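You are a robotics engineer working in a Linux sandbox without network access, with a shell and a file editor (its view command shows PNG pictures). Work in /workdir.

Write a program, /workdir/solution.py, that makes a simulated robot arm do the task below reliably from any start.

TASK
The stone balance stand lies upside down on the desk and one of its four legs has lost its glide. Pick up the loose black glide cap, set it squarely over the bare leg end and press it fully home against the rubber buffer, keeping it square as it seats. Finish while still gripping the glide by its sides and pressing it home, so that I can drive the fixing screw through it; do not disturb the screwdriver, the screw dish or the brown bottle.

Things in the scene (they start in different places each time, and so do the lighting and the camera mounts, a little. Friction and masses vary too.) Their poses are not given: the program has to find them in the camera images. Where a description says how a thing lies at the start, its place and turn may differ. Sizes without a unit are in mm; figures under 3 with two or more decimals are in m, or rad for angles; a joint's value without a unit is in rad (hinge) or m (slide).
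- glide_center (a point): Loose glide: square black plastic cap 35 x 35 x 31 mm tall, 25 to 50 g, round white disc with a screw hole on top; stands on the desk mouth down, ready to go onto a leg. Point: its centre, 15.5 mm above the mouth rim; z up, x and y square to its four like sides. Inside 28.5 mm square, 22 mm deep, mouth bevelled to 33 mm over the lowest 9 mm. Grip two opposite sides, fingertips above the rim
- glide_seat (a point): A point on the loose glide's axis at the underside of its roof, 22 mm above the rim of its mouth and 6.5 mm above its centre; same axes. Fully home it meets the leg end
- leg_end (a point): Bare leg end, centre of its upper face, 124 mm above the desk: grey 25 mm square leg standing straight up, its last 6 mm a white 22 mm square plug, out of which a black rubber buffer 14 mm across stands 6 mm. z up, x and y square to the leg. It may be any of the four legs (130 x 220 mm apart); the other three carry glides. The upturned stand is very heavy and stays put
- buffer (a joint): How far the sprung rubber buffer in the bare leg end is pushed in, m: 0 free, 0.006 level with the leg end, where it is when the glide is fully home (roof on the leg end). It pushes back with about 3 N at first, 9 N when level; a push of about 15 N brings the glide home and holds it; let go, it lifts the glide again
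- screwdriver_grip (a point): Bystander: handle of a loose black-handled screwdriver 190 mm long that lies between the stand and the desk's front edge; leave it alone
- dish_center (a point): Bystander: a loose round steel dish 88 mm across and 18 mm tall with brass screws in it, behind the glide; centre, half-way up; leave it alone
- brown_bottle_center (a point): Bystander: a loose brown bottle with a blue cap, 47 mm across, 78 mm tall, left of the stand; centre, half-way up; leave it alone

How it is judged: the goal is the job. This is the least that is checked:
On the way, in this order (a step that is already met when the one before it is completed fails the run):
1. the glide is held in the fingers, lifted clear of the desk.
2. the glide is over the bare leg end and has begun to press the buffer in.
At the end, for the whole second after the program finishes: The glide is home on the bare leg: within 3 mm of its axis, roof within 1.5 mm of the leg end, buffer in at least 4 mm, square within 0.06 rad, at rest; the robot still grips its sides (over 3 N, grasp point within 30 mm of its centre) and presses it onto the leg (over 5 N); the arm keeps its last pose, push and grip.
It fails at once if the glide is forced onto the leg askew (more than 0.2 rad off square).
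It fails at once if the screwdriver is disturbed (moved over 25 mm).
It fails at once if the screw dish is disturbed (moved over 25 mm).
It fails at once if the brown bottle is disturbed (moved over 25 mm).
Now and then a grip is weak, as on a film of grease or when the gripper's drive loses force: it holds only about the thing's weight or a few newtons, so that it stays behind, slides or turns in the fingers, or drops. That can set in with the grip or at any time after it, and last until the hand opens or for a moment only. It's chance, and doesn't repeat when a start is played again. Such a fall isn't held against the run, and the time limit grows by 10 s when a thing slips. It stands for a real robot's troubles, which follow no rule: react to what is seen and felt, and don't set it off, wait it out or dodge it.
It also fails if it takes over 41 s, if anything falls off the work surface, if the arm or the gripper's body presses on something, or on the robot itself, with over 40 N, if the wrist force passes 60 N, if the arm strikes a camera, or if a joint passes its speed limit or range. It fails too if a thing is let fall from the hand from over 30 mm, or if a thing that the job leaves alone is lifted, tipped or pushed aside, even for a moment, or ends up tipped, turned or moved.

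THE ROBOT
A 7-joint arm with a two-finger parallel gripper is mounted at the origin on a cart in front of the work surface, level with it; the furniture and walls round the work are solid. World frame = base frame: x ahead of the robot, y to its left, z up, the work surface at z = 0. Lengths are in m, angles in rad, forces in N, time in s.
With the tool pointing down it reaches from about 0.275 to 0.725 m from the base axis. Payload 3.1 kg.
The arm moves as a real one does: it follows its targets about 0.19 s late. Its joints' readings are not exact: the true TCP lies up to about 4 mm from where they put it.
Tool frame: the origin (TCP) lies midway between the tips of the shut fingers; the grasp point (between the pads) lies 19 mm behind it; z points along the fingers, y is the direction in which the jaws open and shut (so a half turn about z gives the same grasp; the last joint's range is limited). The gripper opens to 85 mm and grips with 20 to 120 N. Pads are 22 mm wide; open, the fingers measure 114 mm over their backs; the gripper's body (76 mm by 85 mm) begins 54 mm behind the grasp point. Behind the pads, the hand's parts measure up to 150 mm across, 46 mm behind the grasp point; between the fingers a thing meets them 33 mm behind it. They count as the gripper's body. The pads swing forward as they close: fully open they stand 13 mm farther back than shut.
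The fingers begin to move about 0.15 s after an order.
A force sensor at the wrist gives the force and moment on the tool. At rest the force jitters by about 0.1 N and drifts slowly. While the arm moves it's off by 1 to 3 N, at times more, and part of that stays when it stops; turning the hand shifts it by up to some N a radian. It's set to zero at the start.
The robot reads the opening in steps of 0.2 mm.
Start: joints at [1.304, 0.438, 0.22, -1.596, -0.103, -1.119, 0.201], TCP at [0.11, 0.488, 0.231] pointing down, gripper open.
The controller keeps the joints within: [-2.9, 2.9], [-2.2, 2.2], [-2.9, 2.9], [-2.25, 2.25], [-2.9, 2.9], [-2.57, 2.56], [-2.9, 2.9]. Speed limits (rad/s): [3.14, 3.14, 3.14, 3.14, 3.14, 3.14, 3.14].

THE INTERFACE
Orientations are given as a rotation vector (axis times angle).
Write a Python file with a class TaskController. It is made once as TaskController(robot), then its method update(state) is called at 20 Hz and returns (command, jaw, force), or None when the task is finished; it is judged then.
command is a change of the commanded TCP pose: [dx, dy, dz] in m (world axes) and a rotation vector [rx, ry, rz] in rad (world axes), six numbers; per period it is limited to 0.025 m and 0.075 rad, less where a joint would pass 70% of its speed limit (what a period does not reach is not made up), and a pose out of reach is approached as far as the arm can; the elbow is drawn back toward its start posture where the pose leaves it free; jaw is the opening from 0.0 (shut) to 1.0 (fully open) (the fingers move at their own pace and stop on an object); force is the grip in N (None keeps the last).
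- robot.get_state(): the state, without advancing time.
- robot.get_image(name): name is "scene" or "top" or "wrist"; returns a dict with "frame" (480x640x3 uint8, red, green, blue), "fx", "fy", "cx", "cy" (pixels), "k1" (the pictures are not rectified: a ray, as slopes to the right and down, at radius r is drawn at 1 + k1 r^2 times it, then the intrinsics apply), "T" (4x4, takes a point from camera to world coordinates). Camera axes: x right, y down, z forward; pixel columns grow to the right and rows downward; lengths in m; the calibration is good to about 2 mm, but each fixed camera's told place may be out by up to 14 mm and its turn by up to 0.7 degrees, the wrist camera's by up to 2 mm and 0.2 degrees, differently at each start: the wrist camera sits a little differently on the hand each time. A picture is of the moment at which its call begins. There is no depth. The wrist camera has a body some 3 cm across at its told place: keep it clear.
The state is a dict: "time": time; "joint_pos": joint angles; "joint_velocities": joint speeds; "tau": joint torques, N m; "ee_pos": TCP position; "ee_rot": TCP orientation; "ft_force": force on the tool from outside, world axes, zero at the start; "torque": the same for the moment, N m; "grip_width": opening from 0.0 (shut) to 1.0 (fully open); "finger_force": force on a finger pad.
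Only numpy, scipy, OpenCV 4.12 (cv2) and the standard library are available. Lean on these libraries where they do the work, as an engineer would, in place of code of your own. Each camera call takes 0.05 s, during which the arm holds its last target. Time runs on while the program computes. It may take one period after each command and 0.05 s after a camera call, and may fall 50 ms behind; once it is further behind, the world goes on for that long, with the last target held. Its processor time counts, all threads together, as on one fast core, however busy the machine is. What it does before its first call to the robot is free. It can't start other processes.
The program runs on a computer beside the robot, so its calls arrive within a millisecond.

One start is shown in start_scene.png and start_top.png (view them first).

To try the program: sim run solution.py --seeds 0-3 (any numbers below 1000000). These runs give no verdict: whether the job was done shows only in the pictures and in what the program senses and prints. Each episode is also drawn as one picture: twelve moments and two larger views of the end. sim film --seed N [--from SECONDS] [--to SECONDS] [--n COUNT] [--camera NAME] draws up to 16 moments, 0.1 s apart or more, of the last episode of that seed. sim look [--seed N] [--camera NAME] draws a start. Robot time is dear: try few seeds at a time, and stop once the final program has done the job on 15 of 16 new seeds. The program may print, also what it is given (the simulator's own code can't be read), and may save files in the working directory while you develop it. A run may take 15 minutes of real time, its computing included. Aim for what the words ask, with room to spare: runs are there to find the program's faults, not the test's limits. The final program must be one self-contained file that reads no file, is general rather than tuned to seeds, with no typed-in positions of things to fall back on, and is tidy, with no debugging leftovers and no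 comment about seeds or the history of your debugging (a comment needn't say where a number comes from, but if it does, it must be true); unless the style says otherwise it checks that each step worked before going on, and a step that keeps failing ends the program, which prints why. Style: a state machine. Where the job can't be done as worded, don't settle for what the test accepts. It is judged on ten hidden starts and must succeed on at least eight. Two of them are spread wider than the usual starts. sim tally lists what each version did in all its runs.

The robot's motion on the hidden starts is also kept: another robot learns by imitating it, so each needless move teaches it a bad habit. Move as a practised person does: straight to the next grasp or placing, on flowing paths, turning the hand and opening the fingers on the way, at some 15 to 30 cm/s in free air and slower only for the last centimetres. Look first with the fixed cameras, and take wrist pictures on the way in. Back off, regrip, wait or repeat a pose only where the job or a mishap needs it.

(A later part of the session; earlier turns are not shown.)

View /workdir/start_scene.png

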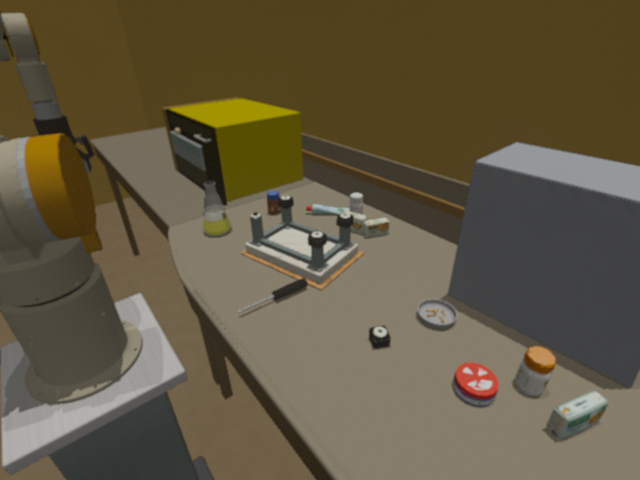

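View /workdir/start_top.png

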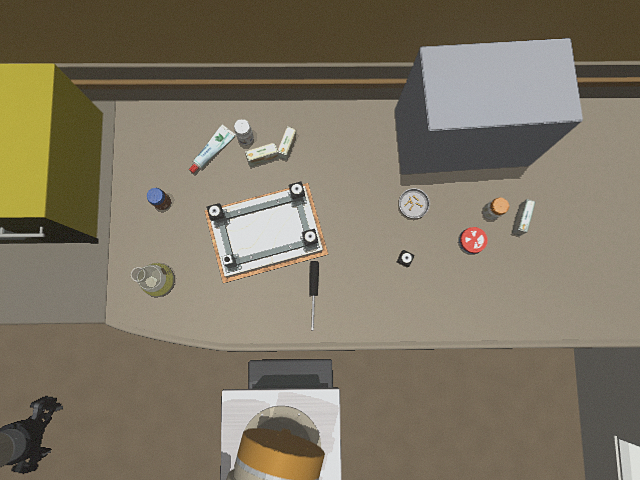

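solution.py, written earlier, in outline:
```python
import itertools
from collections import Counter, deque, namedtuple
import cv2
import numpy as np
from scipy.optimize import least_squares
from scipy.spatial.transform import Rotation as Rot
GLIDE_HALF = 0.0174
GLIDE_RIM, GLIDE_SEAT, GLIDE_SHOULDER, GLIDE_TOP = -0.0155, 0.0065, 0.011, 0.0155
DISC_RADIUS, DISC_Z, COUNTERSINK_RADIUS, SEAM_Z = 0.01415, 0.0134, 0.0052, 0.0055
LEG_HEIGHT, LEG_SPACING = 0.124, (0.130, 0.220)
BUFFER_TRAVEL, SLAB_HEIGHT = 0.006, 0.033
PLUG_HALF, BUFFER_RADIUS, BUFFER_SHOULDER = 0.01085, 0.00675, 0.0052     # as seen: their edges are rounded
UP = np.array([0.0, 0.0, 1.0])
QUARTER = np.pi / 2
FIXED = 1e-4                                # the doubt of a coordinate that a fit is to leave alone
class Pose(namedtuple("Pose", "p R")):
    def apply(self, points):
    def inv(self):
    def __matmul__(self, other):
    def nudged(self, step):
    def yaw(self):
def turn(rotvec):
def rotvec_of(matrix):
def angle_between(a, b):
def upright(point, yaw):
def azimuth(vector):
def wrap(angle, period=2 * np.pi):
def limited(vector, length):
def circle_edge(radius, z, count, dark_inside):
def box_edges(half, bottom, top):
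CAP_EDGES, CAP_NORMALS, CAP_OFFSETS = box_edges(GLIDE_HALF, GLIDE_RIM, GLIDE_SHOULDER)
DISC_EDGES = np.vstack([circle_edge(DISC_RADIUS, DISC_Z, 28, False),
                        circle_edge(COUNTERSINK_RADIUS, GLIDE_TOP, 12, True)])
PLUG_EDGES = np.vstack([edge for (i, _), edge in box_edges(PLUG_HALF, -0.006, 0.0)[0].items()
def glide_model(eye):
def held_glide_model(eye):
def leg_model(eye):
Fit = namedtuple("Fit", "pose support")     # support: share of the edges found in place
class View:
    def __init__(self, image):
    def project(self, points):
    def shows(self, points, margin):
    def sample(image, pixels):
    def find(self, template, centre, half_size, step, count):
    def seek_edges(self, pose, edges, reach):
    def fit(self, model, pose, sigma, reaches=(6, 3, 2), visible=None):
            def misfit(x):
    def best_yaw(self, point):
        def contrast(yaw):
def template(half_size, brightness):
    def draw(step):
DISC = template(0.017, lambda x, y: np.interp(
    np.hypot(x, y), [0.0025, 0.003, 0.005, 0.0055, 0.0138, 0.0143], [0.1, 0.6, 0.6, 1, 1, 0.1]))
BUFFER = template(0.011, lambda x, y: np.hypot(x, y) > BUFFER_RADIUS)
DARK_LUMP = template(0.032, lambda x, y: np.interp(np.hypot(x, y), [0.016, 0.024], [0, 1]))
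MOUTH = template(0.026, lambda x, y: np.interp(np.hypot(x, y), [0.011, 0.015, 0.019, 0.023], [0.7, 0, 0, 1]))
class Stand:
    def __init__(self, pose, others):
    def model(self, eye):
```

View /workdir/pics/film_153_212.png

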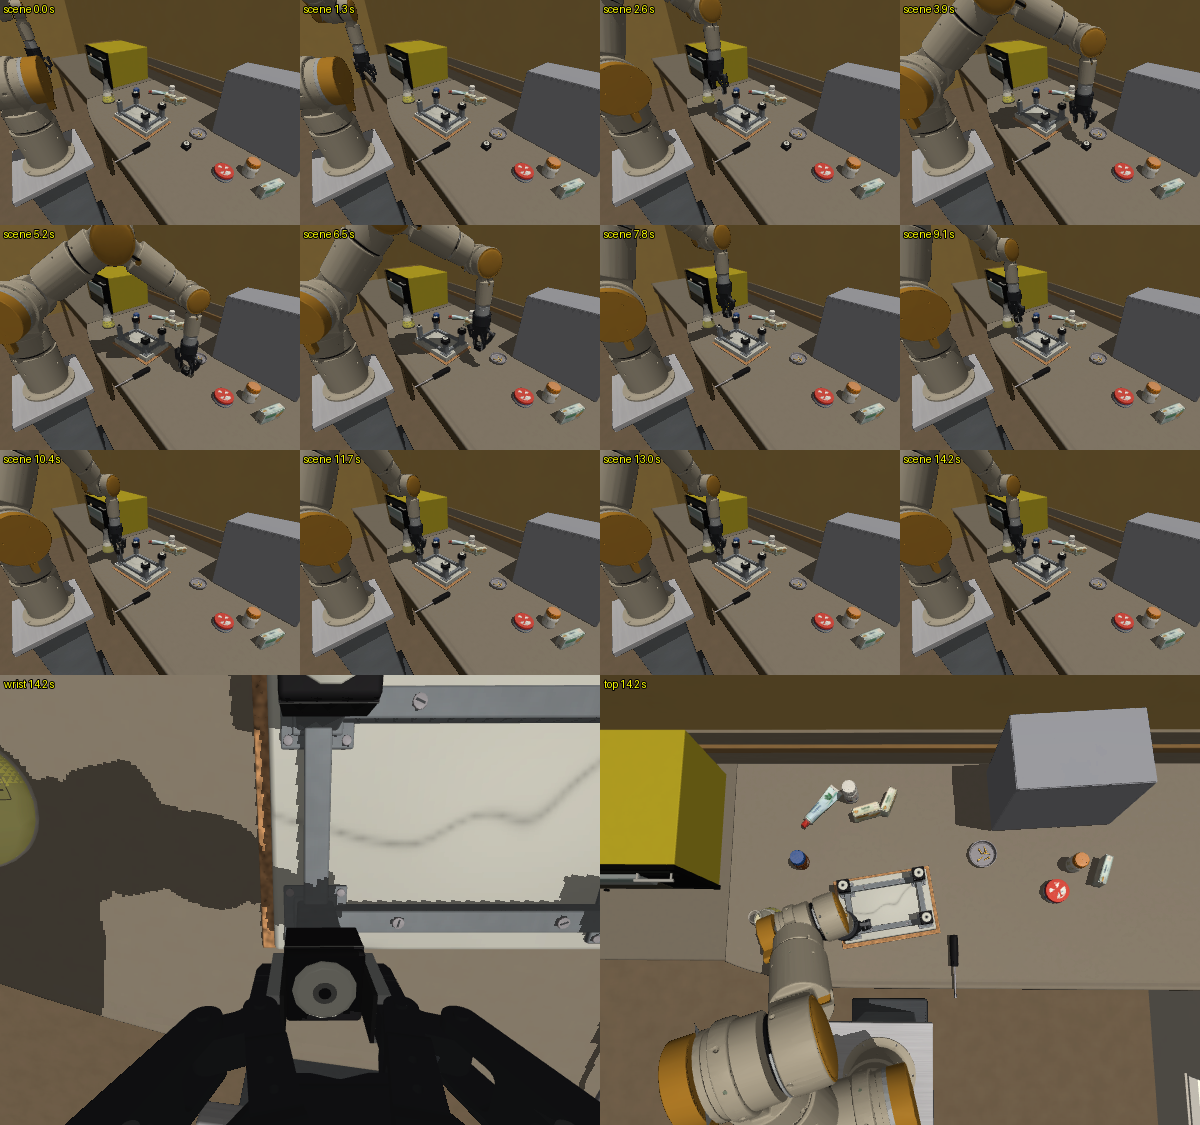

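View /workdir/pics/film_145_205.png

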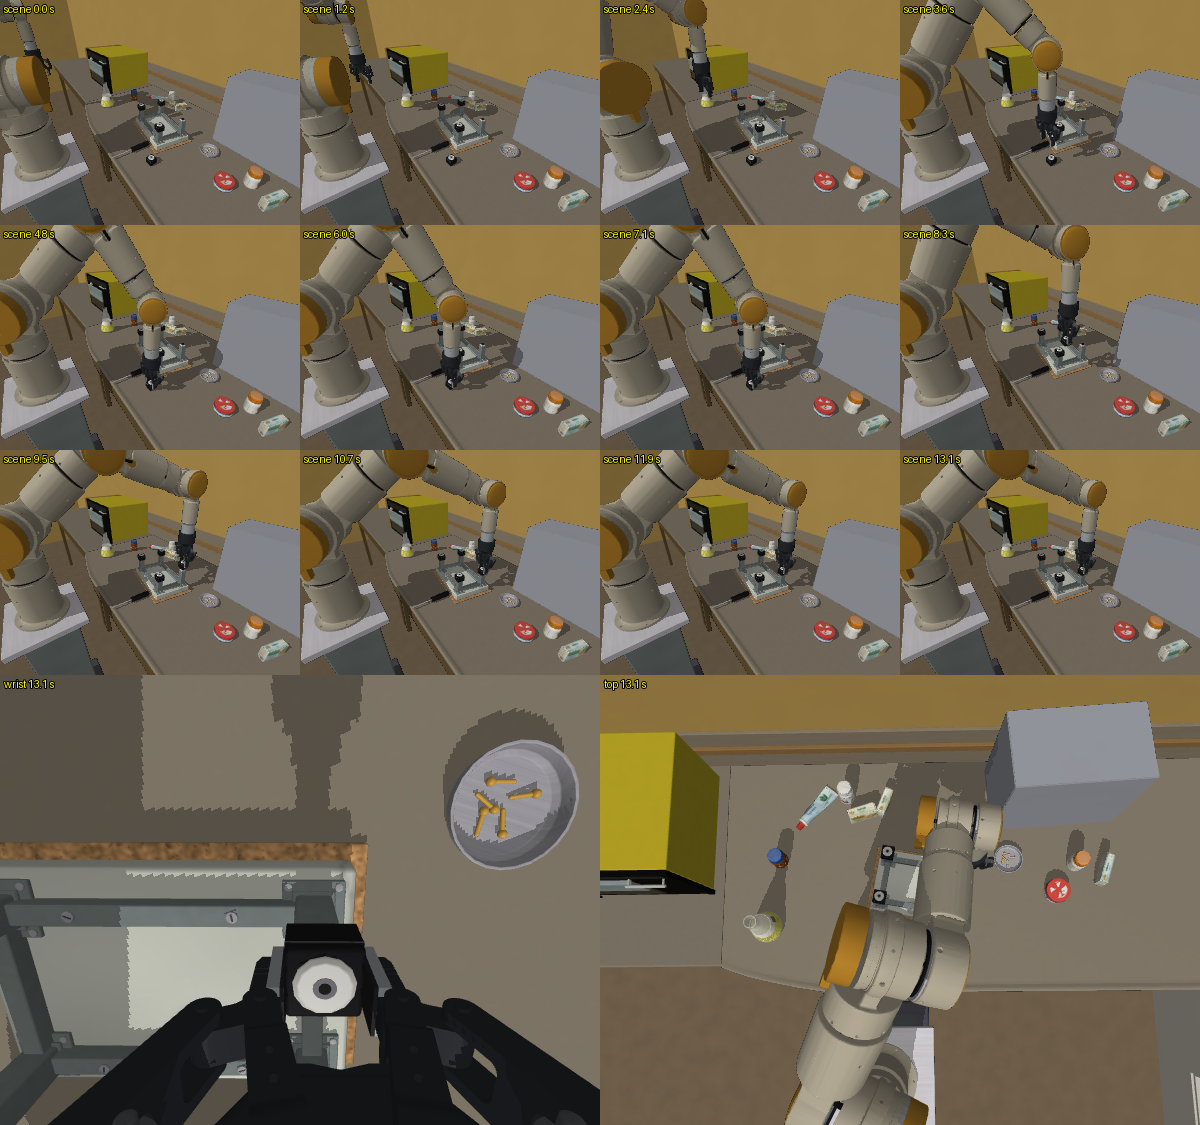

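```bash
cd /workdir && cp solution.py upright_solution.py; ls; ls d | head -50; ls d | wc -l; cat dev.py; cat t11.py; cat t7.py; cat sv.py | tail -30; cat inj.py
```

View /workdir/start_top.png

View /workdir/start_scene.png

```text
__pycache__
ctl.py
d
dev.py
inj.py
mk.sh
pics
probe.py
r.sh
run.py
runi.py
solution.py
start_scene.png
start_top.png
sv.py
t1.py
t10.py
t11.py
t12.py
t13.py
t14.py
t15.py
t16.py
t17.py
t18.py
t2.py
t3.py
t4.py
t5.py
t6.py
t7.py
t8.py
t9.py
upright_solution.py
vis.py
h320268.pkl
h345380.pkl
r307279.pkl
r307612.pkl
r312581.pkl
r312751.pkl
r314597.pkl
r314720.pkl
r315730.pkl
r316025.pkl
r316400.pkl
r318666.pkl
r318691.pkl
r320045.pkl
r320268.pkl
r323924.pkl
r325031.pkl
r328547.pkl
r329136.pkl
r329244.pkl
r332092.pkl
r332610.pkl
r334802.pkl
r335262.pkl
r336644.pkl
r338364.pkl
r339093.pkl
r339668.pkl
r340884.pkl
r342867.pkl
r345380.pkl
r346260.pkl
s0.pkl
s1.pkl
s10.pkl
s11.pkl
s12.pkl
s13.pkl
s14.pkl
s15.pkl
s2.pkl
s3.pkl
s4.pkl
s5.pkl
s6.pkl
s7.pkl
s8.pkl
s9.pkl
s_307279.pkl
s_316282.pkl
56

import pickle
np.set_printoptions(precision=4,suppress=True,linewidth=200)
_Base=TaskController
class _Rec:
    def __init__(s,r): s.r=r; s.ims=[]
    def get_state(s): return s.r.get_state()
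    def get_image(s,n):
        st=s.r.get_state(); im=s.r.get_image(n); s.ims.append((st,n,im)); return im
class TaskController(_Base):
    def __init__(s,robot):
        s.rec=_Rec(robot); s.log=[]; super().__init__(s.rec)
    def update(s,st):
        try: out=super().update(st)
        except Exception:
            import traceback; print(traceback.format_exc()); out=None
        s.log.append((st,getattr(s.state,'__name__','done'),s.arm.ref.p.copy(),s.arm.sent.p.copy(),s.jaw))
        if st['time']>50: out=None
        if out is None:
            F=[(round(float(np.linalg.norm(a['ft_force']))),b) for a,b,*_ in s.log]
            print('maxF',{k:max(f for f,b in F if b==k) for k in dict.fromkeys(b for f,b in F)},'held',None if s.held is None else s.held.p*1e3)
            Q=np.array([a['joint_pos'] for a,*_ in s.log]);print('q',Q.min(0).round(1),Q.max(0).round(1))
            n='%06d'%int(s.rec.ims[0][2]['T'][0,3]*1e6); print('log',n)
            pickle.dump((s.log,s.rec.ims[:1]+s.rec.ims[1:][-45:]),open(f'd/r{n}.pkl','wb'))
        return out
import pickle,sys,numpy as np
np.set_printoptions(precision=2,suppress=True,linewidth=220,floatmode='fixed',sign=' ')
log,ims=pickle.load(open(f'd/r{sys.argv[1]}.pkl','rb'))
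a,b=map(float,sys.argv[2:4]);q0=None
for st,n,ref,sent,jaw in log:
    if a<=st['time']<=b:
        if q0 is None:q0=st['joint_pos'];t0=st['tau'];print(q0,t0)
        print(f"{st['time']:.2f}",n[:3],(sent-st['ee_pos'])*1e3,(st['joint_pos']-q0)*1e3,st['tau']-t0,st['ft_force'],st['torque'])
from vis import *
import pickle,sys
np.set_printoptions(precision=1,suppress=True,linewidth=200)
log,ims=pickle.load(open(f'd/r{sys.argv[1]}.pkl','rb'))
a,b=map(float,sys.argv[2:4])
for st,n,ref,sent,jaw in log:
    if a<=st['time']<=b: print(f"{st['time']:.2f}",n,st['ee_pos']*1e3,ref*1e3,(ref-sent)*1e3,st['ft_force'],round(st['grip_width']*85,1),round(st['finger_force'],1))
if len(sys.argv)>4:
    ts=np.array([s['time'] for s,n,i in ims])
    fr=[ims[np.argmin(abs(ts-float(t)))][2]['frame'] for t in sys.argv[4:]]
    while len(fr)%3: fr.append(fr[-1]*0)
    cv2.imwrite('pics/a.png',np.vstack([np.hstack(fr[i:i+3]) for i in range(0,len(fr),3)])[...,::-1])
        """Bring the wrist camera over the spot and make out how the glide lies."""
        ref = self.arm.ref
        in_the_open = self.stand.distance(self.spot) > 0.1 and not self.spots_tried
        z = 0.08 if in_the_open else OVER_STAND_Z + 0.02
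        yaw = azimuth(self.spot) + np.clip(wrap(ref.yaw - azimuth(self.spot)), -MAX_TWIST, MAX_TWIST)
        goal = hand_down(np.r_[limited(self.spot[:2], 0.7), z], yaw)
        self.descend(goal)
        arrived = np.linalg.norm((goal.p - self.hand.p)[:2]) < 0.03 and angle_between(goal, self.hand) < 0.3 \
            and z - 0.03 < self.hand.p[2] < z + 0.05 and self.width > 0.045
        if arrived and self.picture_due():
            view = self.picture("wrist")
            glide = find_glide_on_leg(view, self.on_buffer()) if self.facing and self.over_leg(0.04) else None
            self.on_leg = glide is not None
            glide = glide or identify_glide(view, self.stand, self.spot)
            if glide is not None:
                self.glide, self.glide_seen = (glide, 2) if self.on_leg else (self.choose_grasp(glide), 1)
                self.misses = 0
                return self.enter(self.reach)
            self.misses += 1
        if self.misses >= 4 or self.waited(6):
            self.note("the glide is not where it seemed")
            self.misses = 0
            self.enter(self.hunt)
_B=TaskController
class TaskController(_B):
    def say(s,t): pass
    def update(s,st):
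        super().update(st); v=s.desk.view; h=grasp_of(s.glide); e=s.stand.pose
        sc=[round(float(a),2) for a,p in v.find(DISC,np.r_[WORK_CENTRE[:2],.031],.5,.0025,6) if clear_of_legs(v,s.stand,p)][:2]
        print('leg',e.p[:2].round(2),'r%.3f'%np.hypot(*e.p[:2]),'yaw%.2f'%wrap(e.yaw,np.pi),'g',h.p[:2].round(2),'r%.3f'%np.hypot(*h.p[:2]),'gap%.3f'%s.stand.distance(h.p),'tw%.2f'%twist_of(h),'fing%.2f'%s.desk.taken(h.apply(FINGER_POINTS)).mean(),sc)

_Dev=TaskController
class TaskController(_Dev):
    t_in=None
    def update(s,st):
        out=super().update(st)
        if out is None: return out
        if s.t_in is None and s.state==s.carry:
            k=int(s.rec.ims[0][2]['T'][0,3]*1e6)
            frac=INJ.get(k,.5)
            h=s.home().p
            if np.linalg.norm((s.hand.p-s.origin.p)[:2])>frac*np.linalg.norm((h-s.origin.p)[:2]): s.t_in=st['time']; print('INJECT',s.hand.p)
        if s.t_in is not None and st['time']<s.t_in+.25: return out[0],.45,out[2]
        return out
INJ={316025:.2,320268:.3,318691:.8,312581:.97,328547:.25,335262:.1,342867:.35,339093:.55,334571:.6,314720:.75,329244:.45}
```

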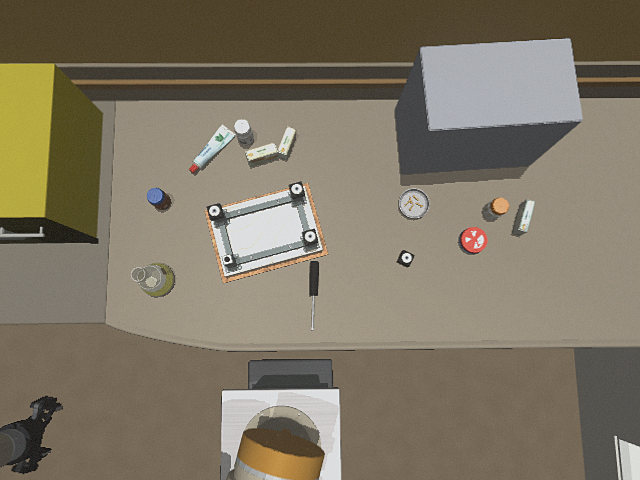

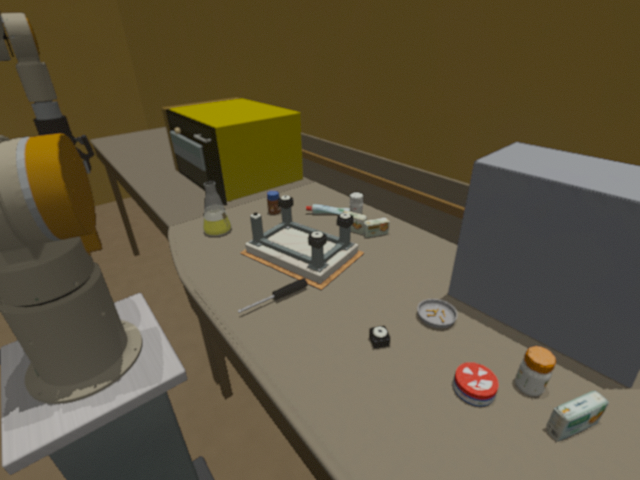

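```bash
cd /workdir && cat > k1.py <<'E'
import pickle,glob,numpy as np
from solution import *
np.set_printoptions(precision=4,suppress=True,linewidth=200)
Q=[];P=[];R=[];lay=[]
for f in sorted(glob.glob('d/r*.pkl')):
    log,ims=pickle.load(open(f,'rb'))
    for l in log[::8]: Q.append(l[0]['joint_pos']);P.append(l[0]['ee_pos']);R.append(l[0]['ee_rot'])
    v=View(ims[0][2]); s=find_stand(v); g=find_glide(v,s,WORK_CENTRE,WORK_HALF,.0025)
    print(f,s.pose.p[:2],'yaw %.2f'%wrap(s.pose.yaw,np.pi),'centre',s.pose.apply(s.ends.mean(0))[:2],'g',g.p[:2],'%.2f'%wrap(g.yaw,QUARTER),'gap %.3f'%s.distance(g.p))
st,n,im=ims[3]; h=Pose(np.array(st['ee_pos']),turn(st['ee_rot'])); c=h.inv()@View(im).pose; print(n,c.p,c.R,im['fx'])
Q,P,R=map(np.array,(Q,P,R)); RM=Rot.from_rotvec(R).as_matrix()
import itertools
def fk(q,L,sg):
    n=len(q);M=np.tile(np.eye(3),(n,1,1));p=np.zeros((n,3))
    for i in range(7):
        p=p+M@L[i]
        M=M@Rot.from_rotvec(np.outer(q[:,i]*sg[i],[0,0,1] if i%2==0 else [0,1,0])).as_matrix()
    return p+M@L[7],M
best=[]
for sg in itertools.product((1,-1),repeat=7):
    p,M=fk(Q[::20],np.zeros((8,3)),sg); D=np.swapaxes(M,1,2)@RM[::20]; best.append((D.std(0).sum(),sg,D.mean(0)))
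best.sort(key=lambda b:b[0]); print(best[0],best[1][:2]); sg=best[0][1]
r=least_squares(lambda x:np.r_[(fk(Q,x.reshape(8,3),sg)[0]-P).ravel(),1e-3*x],np.zeros(24)); print(r.x.reshape(8,3),np.abs(r.fun).max())
for f in ['d/s0.pkl']:
    x=pickle.load(open(f,'rb')); print(type(x), len(x))
E
python3 k1.py
```

```text
d/r307279.pkl [ 0.4537 -0.1224] yaw 0.07 centre [ 0.5107 -0.008 ] g [ 0.5583 -0.2322] 0.68 gap 0.117
d/r307612.pkl [ 0.5112 -0.0817] yaw 0.09 centre [0.5661 0.0337] g [ 0.4516 -0.258 ] 0.17 gap 0.186
d/r312581.pkl [ 0.4418 -0.1286] yaw 0.26 centre [ 0.4758 -0.0054] g [ 0.3802 -0.327 ] -0.06 gap 0.208
d/r312751.pkl [0.6794 0.1621] yaw -0.25 centre [0.589  0.0719] g [ 0.4147 -0.4683] 0.44 gap 0.457
d/r314597.pkl [0.5411 0.1459] yaw 0.22 centre [0.5021 0.0242] g [ 0.421  -0.2828] 0.63 gap 0.190
d/r314720.pkl [0.5688 0.107 ] yaw 0.17 centre [ 0.5233 -0.0124] g [ 0.4806 -0.333 ] 0.25 gap 0.201
d/r315730.pkl [ 0.4987 -0.1699] yaw 0.21 centre [ 0.5393 -0.0487] g [ 0.5771 -0.2559] -0.39 gap 0.100
d/r316025.pkl [ 0.5332 -0.1081] yaw -0.06 centre [0.4753 0.0058] g [ 0.5398 -0.3769] 0.44 gap 0.269
d/r316400.pkl [0.5409 0.1814] yaw -0.20 centre [0.5827 0.0606] g [ 0.4974 -0.398 ] -0.57 gap 0.356
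d/r318666.pkl [0.6546 0.1813] yaw -0.10 centre [0.5792 0.0782] g [ 0.5432 -0.3864] -0.49 gap 0.356
d/r318691.pkl [0.5146 0.0899] yaw 0.16 centre [ 0.5966 -0.0081] g [ 0.6245 -0.3596] 0.53 gap 0.241
d/r320045.pkl [ 0.481  -0.1533] yaw -0.22 centre [ 0.5681 -0.0597] g [ 0.4391 -0.4413] 0.51 gap 0.290
d/r320268.pkl [ 0.5473 -0.0157] yaw 0.23 centre [0.586  0.1061] g [ 0.6193 -0.2562] -0.46 gap 0.251
d/r323924.pkl [ 0.4489 -0.1062] yaw -0.27 centre [ 0.541  -0.0176] g [ 0.4557 -0.4299] 0.71 gap 0.310
d/r325031.pkl [ 0.6032 -0.0582] yaw 0.04 centre [0.5338 0.0491] g [ 0.5345 -0.3199] -0.08 gap 0.259
d/r328547.pkl [0.4941 0.0735] yaw -0.00 centre [ 0.559  -0.0365] g [ 0.5737 -0.2853] -0.14 gap 0.139
d/r329136.pkl [0.6252 0.106 ] yaw 0.25 centre [ 0.5889 -0.0166] g [ 0.5514 -0.4525] 0.53 gap 0.313
d/r329244.pkl [0.4204 0.0921] yaw 0.27 centre [0.5123 0.0033] g [ 0.4072 -0.2924] -0.22 gap 0.187
d/r332092.pkl [0.5799 0.0901] yaw -0.08 centre [ 0.5063 -0.0143] g [ 0.497  -0.4502] 0.11 gap 0.325
d/r332610.pkl [ 0.5536 -0.2362] yaw 0.19 centre [ 0.5963 -0.1158] g [ 0.4569 -0.4452] 0.12 gap 0.230
d/r334802.pkl [0.6624 0.1668] yaw 0.26 centre [0.6284 0.0437] g [ 0.565  -0.3575] -0.24 gap 0.280
d/r335262.pkl [ 0.5013 -0.0603] yaw 0.27 centre [0.5349 0.063 ] g [ 0.5052 -0.3598] -0.43 gap 0.300
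d/r336644.pkl [ 0.5504 -0.2799] yaw 0.12 centre [ 0.6014 -0.1628] g [ 0.411  -0.3272] 0.49 gap 0.147
d/r338364.pkl [ 0.4327 -0.0993] yaw -0.19 centre [ 0.5175 -0.0037] g [ 0.4836 -0.406 ] -0.56 gap 0.291
d/r339093.pkl [ 0.6329 -0.0707] yaw -0.03 centre [0.5718 0.0415] g [ 0.4997 -0.3224] 0.51 gap 0.256
d/r339668.pkl [ 0.6798 -0.0649] yaw -0.15 centre [0.6316 0.0534] g [ 0.4703 -0.3285] -0.53 gap 0.294
d/r340884.pkl [0.3646 0.1911] yaw -0.04 centre [0.4253 0.0787] g [ 0.4015 -0.3437] -0.78 gap 0.313
d/r342867.pkl [ 0.4465 -0.1115] yaw 0.19 centre [0.489 0.009] g [ 0.6076 -0.2595] -0.21 gap 0.176
d/r345380.pkl [ 0.4544 -0.0358] yaw 0.16 centre [0.5009 0.0832] g [ 0.5822 -0.324 ] 0.12 gap 0.305
d/r346260.pkl [0.5214 0.1645] yaw 0.24 centre [0.4839 0.0423] g [ 0.5847 -0.2971] -0.63 gap 0.244
wrist [ 0.0814 -0.012  -0.1417] [[-0.0011 -0.9484 -0.3169]
 [ 1.     -0.0014  0.0007]
 [-0.0011 -0.3169  0.9484]] 356.5454875235896
(np.float64(3.661279010472652e-15), (1, 1, 1, -1, 1, -1, 1), array([[-1.    , -0.0004, -0.    ],
       [ 0.0004, -1.    ,  0.    ],
       [-0.    ,  0.    ,  1.    ]])) (np.float64(0.6991725281061133), (1, -1, 1, 1, 1, 1, 1))
[[ 0.     -0.      0.183 ]
 [ 0.      0.0597  0.183 ]
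 [-0.      0.0597  0.2083]
 [ 0.     -0.0497  0.2083]
 [-0.     -0.0497  0.1634]
 [ 0.     -0.037   0.1634]
 [-0.     -0.037   0.1801]
 [-0.      0.      0.1801]] 0.0002083449987275859
<class 'dict'> 4
```

```bash
cd /workdir && cat > kin.py <<'E'
import numpy as np,cv2
from scipy.spatial.transform import Rotation as Rot
SG=(1,1,1,-1,1,-1,1)
L=np.array([[0,0,.366],[0,.1194,0],[0,0,.4166],[0,-.0994,0],[0,0,.3268],[0,-.074,0],[0,0,.3602],[0,0,0]])
# offsets: after joint i-1
L=np.array([[0,0,.366],[0,0,0],[0,.1194,.4166],[0,0,0],[0,-.0994,.3268],[0,0,0],[0,-.074,.3602],[0,0,0]])
L=np.array([[0,0,.183],[0,.0597,.183],[0,.0597,.2083],[0,-.0497,.2083],[0,-.0497,.1634],[0,-.037,.1634],[0,-.037,.1801],[0,0,.1801]])
Q0=np.array([1.304,0.438,0.22,-1.596,-0.103,-1.119,0.201]); LIM=np.array([2.9,2.2,2.9,2.25,2.9,2.56,2.9])
def rz(a): c,s=np.cos(a),np.sin(a); return np.array([[c,-s,0],[s,c,0],[0,0,1]])
def ry(a): c,s=np.cos(a),np.sin(a); return np.array([[c,0,s],[0,1,0],[-s,0,c]])
def fk(q):
    M=np.eye(3);p=np.zeros(3);P=[];A=[]
    for i in range(7):
        p=p+M@L[i];P.append(p);A.append(SG[i]*M[:,2 if i%2==0 else 1]); M=M@(rz if i%2==0 else ry)(q[i]*SG[i])
    p=p+M@L[7];P=np.array(P);A=np.array(A)
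    return p,M@np.diag([-1,-1,1.]),np.vstack([np.cross(A,p-P).T,A.T]),P
def step(q,p,R,k,W,lam=.02,it=3):
    for i in range(it):
        pp,RR,J,_=fk(q); e=np.r_[p-pp,cv2.Rodrigues(R@RR.T)[0].ravel()]
        Ji=J.T@np.linalg.inv(J@J.T+lam**2*np.eye(6)); dq=Ji@e
        if i==0:
            n=np.linalg.svd(J)[2][-1]; dq+=k*n*(n@(W*(Q0-q)))
        q=np.clip(q+dq,-LIM,LIM)
    return q
if __name__=='__main__':
    import pickle,glob
    np.set_printoptions(precision=2,suppress=True,linewidth=200)
    logs=[pickle.load(open(f,'rb'))[0] for f in sorted(glob.glob('d/r*.pkl'))]
    logs=sorted(logs,key=len)[::-1]; logs=logs[:4]+logs[-3:]
    for name,W in dict(all=np.ones(7),j3=np.eye(7)[2],j24=np.array([0,1,1,1,0,0,0.]),no17=np.array([0,1,1,1,1,1,0.])).items():
      for k in (0,.003,.01,.03,.1):
        E=[]
        for log in logs:
            q=np.array(log[0][0]['joint_pos']);e=[]
            for l in log:
                q=step(q,l[0]['ee_pos'],Rot.from_rotvec(l[0]['ee_rot']).as_matrix(),k,W,it=2); e.append(abs(q-l[0]['joint_pos']).max())
            E.append(max(e))
        print(name,k,np.array(E))
    for l in logs[0][::25]: print(l[1],l[0]['joint_pos'])
E
python3 kin.py; python3 - <<'E'
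import pickle,numpy as np
x=pickle.load(open('/workdir/d/s0.pkl','rb')); print(x.keys())
for k,v in x.items():
    if 'T' in v: print(k,np.round(v['T'][:3,3],3))
E
```

```text
all 0 [1.16 0.53 2.79 0.54 0.38 0.37 0.36]
all 0.003 [0.9  0.48 2.8  0.48 0.31 0.33 0.34]
all 0.01 [0.74 0.41 2.78 0.41 0.22 0.28 0.3 ]
all 0.03 [0.69 0.39 2.78 0.37 0.17 0.24 0.31]
all 0.1 [0.77 0.47 0.66 0.51 0.16 0.28 0.36]
j3 0 [1.16 0.53 2.79 0.54 0.38 0.37 0.36]
j3 0.003 [0.87 0.47 2.8  0.46 0.33 0.33 0.31]
j3 0.01 [0.55 0.35 2.82 0.34 0.24 0.25 0.2 ]
j3 0.03 [0.53 0.21 0.71 0.17 0.1  0.11 0.05]
j3 0.1 [2.74 0.51 0.74 0.57 0.24 0.23 0.27]
j24 0 [1.16 0.53 2.79 0.54 0.38 0.37 0.36]
j24 0.003 [0.74 0.47 2.83 0.41 0.31 0.3  0.31]
j24 0.01 [0.55 0.35 0.69 0.2  0.17 0.17 0.2 ]
j24 0.03 [1.23 0.17 0.72 0.08 0.04 0.04 0.03]
j24 0.1 [2.74 0.46 0.74 0.47 0.19 0.23 0.17]
no17 0 [1.16 0.53 2.79 0.54 0.38 0.37 0.36]
no17 0.003 [0.65 0.43 2.83 0.38 0.29 0.29 0.29]
no17 0.01 [0.48 0.25 0.69 0.17 0.14 0.16 0.16]
no17 0.03 [0.72 0.17 0.61 0.04 0.03 0.02 0.02]
no17 0.1 [0.51 0.37 2.77 0.23 0.16 0.17 0.17]
reach [ 1.3   0.45  0.22 -1.6  -0.1  -1.12  0.2 ]
reach [ 1.16  0.27 -0.09 -1.93  0.03 -0.95  0.45]
reach [ 0.32  0.31 -0.26 -1.9   0.09 -0.94 -0.23]
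reach [-0.52  0.84  0.03 -1.41 -0.03 -0.9  -0.76]
carry [-0.57  0.89  0.11 -1.43 -0.12 -0.82 -0.7 ]
carry [-0.    0.57  0.18 -1.45 -0.11 -1.13  0.03]
inspect [ 0.12  0.63  0.25 -1.39 -0.16 -1.13  0.22]
hunt [ 0.11  0.63  0.26 -1.4  -0.17 -1.13  0.23]
inspect [ 0.39  0.29  0.29 -1.84 -0.09 -1.02  0.1 ]
inspect [ 0.92  0.45  0.14 -2.2  -0.12 -0.5   0.54]
inspect [ 0.97  0.49  0.08 -2.18 -0.08 -0.48  0.49]
inspect [ 0.3   0.37  0.05 -1.74 -0.02 -1.04 -0.25]
reach [ 0.21  0.65 -0.04 -1.67  0.03 -0.82  0.29]
set_down [ 0.22  0.77 -0.04 -1.71  0.04 -0.66  0.66]
set_down [-0.18  0.51  0.14 -1.53 -0.08 -1.1  -0.  ]
set_down [-0.62  0.82  0.39 -1.47 -0.35 -0.93 -1.22]
inspect [-0.6   0.9   0.35 -1.48 -0.38 -0.82 -1.43]
reach [-0.5   0.79  0.21 -1.36 -0.17 -1.01 -0.84]
reach [-0.37  0.92 -0.03 -1.26  0.03 -0.96  0.5 ]
grip [-0.35  1.04 -0.07 -1.26  0.07 -0.85  1.39]
set_down [-0.41  0.72  0.04 -1.55 -0.04 -0.68  1.18]
set_down [-1.31  0.65  0.88 -2.24  0.04  0.12 -0.19]
set_down [-1.83  1.27  1.35 -1.91 -0.23 -0.61 -1.3 ]
inspect [-1.7   1.32  1.17 -1.67 -0.02 -0.77 -1.69]
inspect [-1.15  0.65  0.77 -1.69 -0.03 -0.79 -1.24]
grip [-0.65  0.9   0.38 -1.53 -0.43 -0.79 -0.83]
carry [-0.44  0.62  0.3  -1.46 -0.2  -1.09 -0.44]
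insert [ 0.1   0.67  0.31 -1.44 -0.22 -1.07  0.29]
press [ 0.12  0.73  0.28 -1.48 -0.23 -0.96  0.3 ]
dict_keys(['top', 'scene', 'wrist', 'st'])
top [ 0.345 -0.06   1.406]
scene [ 0.086 -0.726  0.55 ]
wrist [0.116 0.57  0.368]
```

```bash
cd /workdir && cat > k2.py <<'E'
from kin import *
from solution import *
import sys
np.set_printoptions(precision=2,suppress=True,linewidth=200)
W=np.array([0,1,1,1,1,1,0.]); LEAN=float(sys.argv[1])
def pose(r,z,tw,l):
    R=rz(tw)@ry(-l)@HAND_DOWN; return np.array([r,0,z])+.019*R[:,2],R
for z in (.022,.122):
  print('z',z,' cell: elbow margin / q6 extreme / q7 / max dq per .05 rad; X unreachable')
  tws=np.r_[-1.6,-1.2,-.8,-.4,0,.3,.6,.8,1,1.2,1.4,1.6,1.8,2.0,2.2]
  print('    ',' '.join('%9.1f'%t for t in tws))
  for r in np.arange(.36,.75,.04):
    row=[]
    for tw in tws:
        q=Q0.copy(); p0,R0,_,_=fk(q); q[0]-=azimuth(p0); p0,R0,_,_=fk(q); y0=azimuth(R0[:,0]); p1,_=pose(r,z+.1,tw,0)
        for s in np.linspace(0,1,40): q=step(q,p0+s*(p1-p0),rz(y0+s*(tw-y0))@HAND_DOWN,.03,W,it=2)
        m=0
        for s in np.r_[np.linspace(0,1,20),np.ones(25)]:
            p,R=pose(r,z+.1*(1-s),tw,LEAN*s); qn=step(q,p,R,.03,W); m=max(m,abs(qn-q).max()); q=qn
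        err=np.linalg.norm(fk(q)[0]-p)
        row.append('        X' if err>.002 else ' %3.1f/%3.1f/%1d'%(abs(q[3]),abs(q[5]),min(9,m*50)))
    print('%.2f'%r,''.join(row))
print(azimuth(fk(Q0)[1][:,0]))
E
python3 k2.py .85
```

```text
z 0.022  cell: elbow margin / q6 extreme / q7 / max dq per .05 rad; X unreachable
          -1.6      -1.2      -0.8      -0.4       0.0       0.3       0.6       0.8       1.0       1.2       1.4       1.6       1.8       2.0       2.2
0.36  1.8/0.8/3 2.0/0.3/3 2.2/0.1/4        X        X        X 2.1/2.2/9 2.0/1.4/9 2.2/0.5/7 2.1/0.5/5 2.0/0.7/4 1.9/0.8/4 1.8/1.0/4 1.7/1.1/4 1.6/1.2/3
0.40  1.7/0.8/3 1.9/0.3/3 2.1/0.1/4        X        X        X        X        X 2.2/0.3/6 2.1/0.5/4 2.0/0.7/3 1.8/0.9/3 1.7/1.0/3 1.6/1.2/3 1.5/1.3/3
0.44  1.6/0.9/2 1.8/0.4/3 2.0/0.1/3        X        X        X        X        X 2.2/0.2/4 2.0/0.5/3 1.9/0.7/3 1.7/0.9/3 1.6/1.1/3 1.4/1.3/3 1.3/1.4/2
0.48  1.5/1.0/2 1.7/0.4/3 1.9/0.1/3 2.2/0.8/4        X        X        X        X 2.2/0.2/3 1.9/0.5/3 1.8/0.8/3 1.6/1.0/2 1.5/1.2/2 1.3/1.4/2 1.1/1.5/2
0.52  1.4/1.1/2 1.6/0.5/2 1.8/0.0/3 2.0/0.7/4        X        X        X        X 2.1/0.3/3 1.8/0.6/3 1.7/0.8/2 1.5/1.0/2 1.3/1.3/2 1.1/1.5/2 0.9/1.7/3
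0.56  1.2/1.2/2 1.6/0.6/2 1.7/0.0/3 1.9/0.6/4        X        X        X 2.2/0.0/3 1.9/0.3/3 1.7/0.6/2 1.5/0.9/2 1.3/1.1/2 1.1/1.4/2 0.9/1.6/3 0.7/1.9/4
0.60  1.1/1.3/2 1.4/0.7/2 1.6/0.0/3 1.8/0.5/4 2.1/0.9/5        X 2.2/0.3/4 2.0/0.1/3 1.8/0.4/2 1.6/0.7/2 1.4/1.0/2 1.2/1.2/2 0.9/1.5/2 0.6/1.8/4        X
0.64  0.8/1.4/2 1.3/0.8/2 1.5/0.1/3 1.7/0.4/4 2.0/0.8/5 2.1/0.6/4 2.1/0.2/4 1.9/0.1/3 1.7/0.5/3 1.5/0.8/2 1.2/1.0/2 1.0/1.3/1 0.7/1.7/3        X        X
0.68  0.5/1.6/4 1.2/0.9/2 1.4/0.1/3 1.6/0.3/4 1.9/0.6/5 2.0/0.5/5 1.9/0.1/4 1.8/0.2/4 1.5/0.5/3 1.3/0.8/2 1.0/1.1/1 0.7/1.5/2        X        X        X
0.72         X 1.0/1.0/2 1.3/0.2/4 1.5/0.2/5 1.7/0.5/6 1.9/0.4/6 1.8/0.0/5 1.6/0.3/4 1.4/0.6/3 1.1/0.9/2 0.8/1.3/1 0.5/1.8/9        X        X        X
z 0.122  cell: elbow margin / q6 extreme / q7 / max dq per .05 rad; X unreachable
          -1.6      -1.2      -0.8      -0.4       0.0       0.3       0.6       0.8       1.0       1.2       1.4       1.6       1.8       2.0       2.2
0.36  1.9/1.0/3 2.2/0.5/4        X        X        X        X        X        X 2.2/0.8/6 2.1/0.9/5 2.0/1.0/4 1.9/1.1/3 1.8/1.2/3 1.7/1.3/3 1.6/1.4/3
0.40  1.8/1.0/3 2.1/0.5/4 2.2/0.1/5        X        X        X 2.2/1.0/9 2.2/0.7/7 2.1/0.8/5 2.0/0.8/4 1.9/1.0/3 1.8/1.1/3 1.7/1.2/3 1.6/1.3/3 1.5/1.5/2
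0.44  1.7/1.1/2 2.0/0.6/3 2.1/0.1/4        X        X        X 2.2/0.8/9 2.2/0.6/7 2.1/0.7/5 2.0/0.8/4 1.8/1.0/3 1.7/1.1/3 1.6/1.3/2 1.4/1.4/2 1.3/1.5/2
0.48  1.6/1.1/2 1.9/0.6/3 2.0/0.0/4 2.2/0.6/5        X        X 2.2/0.6/9 2.1/0.6/6 2.0/0.7/4 1.9/0.8/3 1.7/1.0/3 1.6/1.1/2 1.5/1.3/2 1.3/1.5/2 1.2/1.6/2
0.52  1.4/1.2/2 1.8/0.7/3 1.9/0.0/4 2.1/0.5/5        X        X        X 2.1/0.5/6 1.9/0.6/4 1.8/0.8/3 1.6/1.0/2 1.5/1.2/2 1.3/1.4/2 1.1/1.6/2 1.0/1.8/2
0.56  1.3/1.3/2 1.7/0.7/2 1.8/0.0/4 2.0/0.4/5        X        X        X 2.0/0.4/5 1.8/0.6/3 1.7/0.8/2 1.5/1.0/2 1.3/1.2/2 1.2/1.5/2 1.0/1.7/2 0.7/1.9/3
0.60  1.1/1.4/1 1.5/0.8/2 1.7/0.1/4 1.9/0.3/5 2.2/0.7/5        X 2.2/0.1/5 1.9/0.3/4 1.7/0.6/3 1.6/0.8/2 1.4/1.1/2 1.2/1.3/1 1.0/1.6/1 0.7/1.8/3 0.5/2.2/9
0.64  0.9/1.5/1 1.4/0.9/2 1.6/0.2/4 1.8/0.3/5 2.0/0.6/5 2.2/0.4/4 2.1/0.0/4 1.8/0.4/3 1.6/0.6/3 1.5/0.9/2 1.2/1.1/1 1.0/1.4/1 0.7/1.7/2 0.5/2.1/9        X
0.68  0.6/1.6/2 1.2/1.0/2 1.5/0.2/4 1.7/0.2/5 1.9/0.5/5 2.1/0.4/5 1.9/0.1/4 1.7/0.4/4 1.5/0.7/3 1.3/0.9/2 1.1/1.2/2 0.8/1.5/1 0.5/2.0/9        X        X
0.72         X 1.1/1.1/4 1.4/0.3/6 1.6/0.2/7 1.8/0.4/7 1.9/0.3/7 1.8/0.1/6 1.6/0.4/5 1.4/0.7/4 1.1/1.0/3 0.9/1.3/2 0.5/1.7/4        X        X        X
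1.3479068320885197
```

```bash
cd /workdir && cat > k3.py <<'E'
from kin import *
from solution import *
W=np.array([0,1,1,1,1,1,0.]); LEAN=.8
def pose(r,z,tw,l):
    R=rz(tw)@ry(-l)@HAND_DOWN; return np.array([r,0,z])+.0095*R[:,2],R
for z in (.0185,.12,.19):
  print('z',z)
  for r in np.arange(.36,.77,.04):
    row=''
    tws=np.arange(-2.6,2.7,.1)
    for tw in tws:
        q=Q0.copy(); p0,R0,_,_=fk(q); q[0]-=azimuth(p0); p0,R0,_,_=fk(q); y0=azimuth(R0[:,0]); p1,_=pose(min(r,.7),z+.1,tw,0)
        for s in np.linspace(0,1,25): q=step(q,p0+s*(p1-p0),rz(y0+s*(tw-y0))@HAND_DOWN,.05,W,it=2)
        m=0;s6=9;e=0
        for s in np.r_[np.linspace(0,1,20),np.ones(25)]:
            p,R=pose(min(r,.7)+s*(r-min(r,.7)),z+.1*(1-s),tw,LEAN*s); qn=step(q,p,R,.03,W); m=max(m,abs(qn-q).max()); q=qn; e=max(e,abs(q[3]))
        err=np.linalg.norm(fk(q)[0]-p)
        row+=' ' if err>.002 else 'e' if e>2.17 else 'f' if abs(q[3])<.6 else 'L' if (LIM-abs(q)).min()<.05 else 's' if abs(q[5])<.25 or q[5]>0 else 'v' if m>.11 else '#'
        if abs(tw-round(tw))<.01: row+='|'
    print('%.2f'%r,row)
E
python3 k3.py
cat > k4.py <<'E'
import pickle,glob
from solution import *
ims=[pickle.load(open(f,'rb'))[1][0][2] for f in sorted(glob.glob('d/r*.pkl'))]
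pickle.dump(ims,open('d/tops.pk','wb'))
out=[]
for im in ims[:30]:
    v=View(im); s=find_stand(v); g=find_glide(v,s,WORK_CENTRE,WORK_HALF,.0025); d=Desk(v,g)
    f=v.rgb.copy(); f[...,0]=np.where(d.large>0,255,f[...,0]); f[...,1]=np.where((d.things>0)&(d.large==0),f[...,1]//2+128,f[...,1])
    out.append(f[90:370,280:600])
cv2.imwrite('pics/a.png',np.vstack([np.hstack(out[i:i+6]) for i in range(0,30,6)])[...,::-1])
E
python3 k4.py
```

View /workdir/pics/a.png

```text
z 0.0185
0.36 LLLLLL#|########ee|eee       |    eeee e|eeeeeeeeee|eeeeeee
0.40 LLLLL##|########ss|seee      |        ee|eee#######|#eeeeee
0.44 LLLL###|########ss|sssee     |        ee|e#########|#######
0.48 LLLL###|#########s|ssssse    |        ee|##########|#######
0.52 ffL####|#########s|ssssssse  |        e#|##########|#####vf
0.56   fff##|##########|ssssssssee|       es#|##########|##vff  
0.60      ff|##########|ssssssssss|eee eess##|##########|ff     
0.64        |ff########|ssssssssss|ssssssss##|########ff|       
0.68        |  ff######|#sssssssss|ssssssss##|######ff  |       
0.72        |    f#####|#sssssssss|sssssss###|#####f    |       
0.76        |     ff###|##ssssssss|ssssss####|###f      |       
z 0.12
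0.36 LLLLL##|######eeee|e         |        ee|##########|#######
0.40 LLLL###|#########e|eee       |      eee#|##########|#######
0.44 LLLL###|#########s|seee      |    eeeev#|##########|#######
0.48 LLL####|##########|ssseee    |    eeev##|##########|#######
0.52 fL#####|##########|sssssse   |     eev##|##########|#######
0.56   ff###|##########|sssssssse |      s###|##########|###ff  
0.60      ff|##########|#sssssssss|e    ss###|##########|#f     
0.64        |f#########|#sssssssss|sseesss###|########ff|       
0.68        |  f#######|##ssssssss|ssssss####|#######f  |       
0.72        |    f#####|##ssssssss|ssssss####|#####f    |       
0.76        |     f####|###sssssss|sssss#####|###ff     |       
z 0.19
0.36 LLLLL##|######ee  |          |       ee#|##########|#######
0.40 LLLL###|#######ee |          |      ee##|##########|#######
0.44 LLL####|#########e|          |    eeev##|##########|#######
0.48 LLL####|##########|#eeeee    | eeeeevv##|##########|#######
0.52 fL#####|##########|#sssseee  |  eeevvv##|##########|#######
0.56   ff###|##########|#sssssssee|   evvv###|##########|###ff  
0.60      ff|##########|##ssssssss|e  evvv###|##########|ff     
0.64        |ff########|##ssssssss|sssssv####|########ff|       
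0.68        |  f#######|###sssssss|sssss#####|#######f  |       
0.72        |    f#####|vvvsssssss|sssssvv###|#####f    |       
0.76        |     f####|##vvssssss|ssssvv####|###ff     |
```

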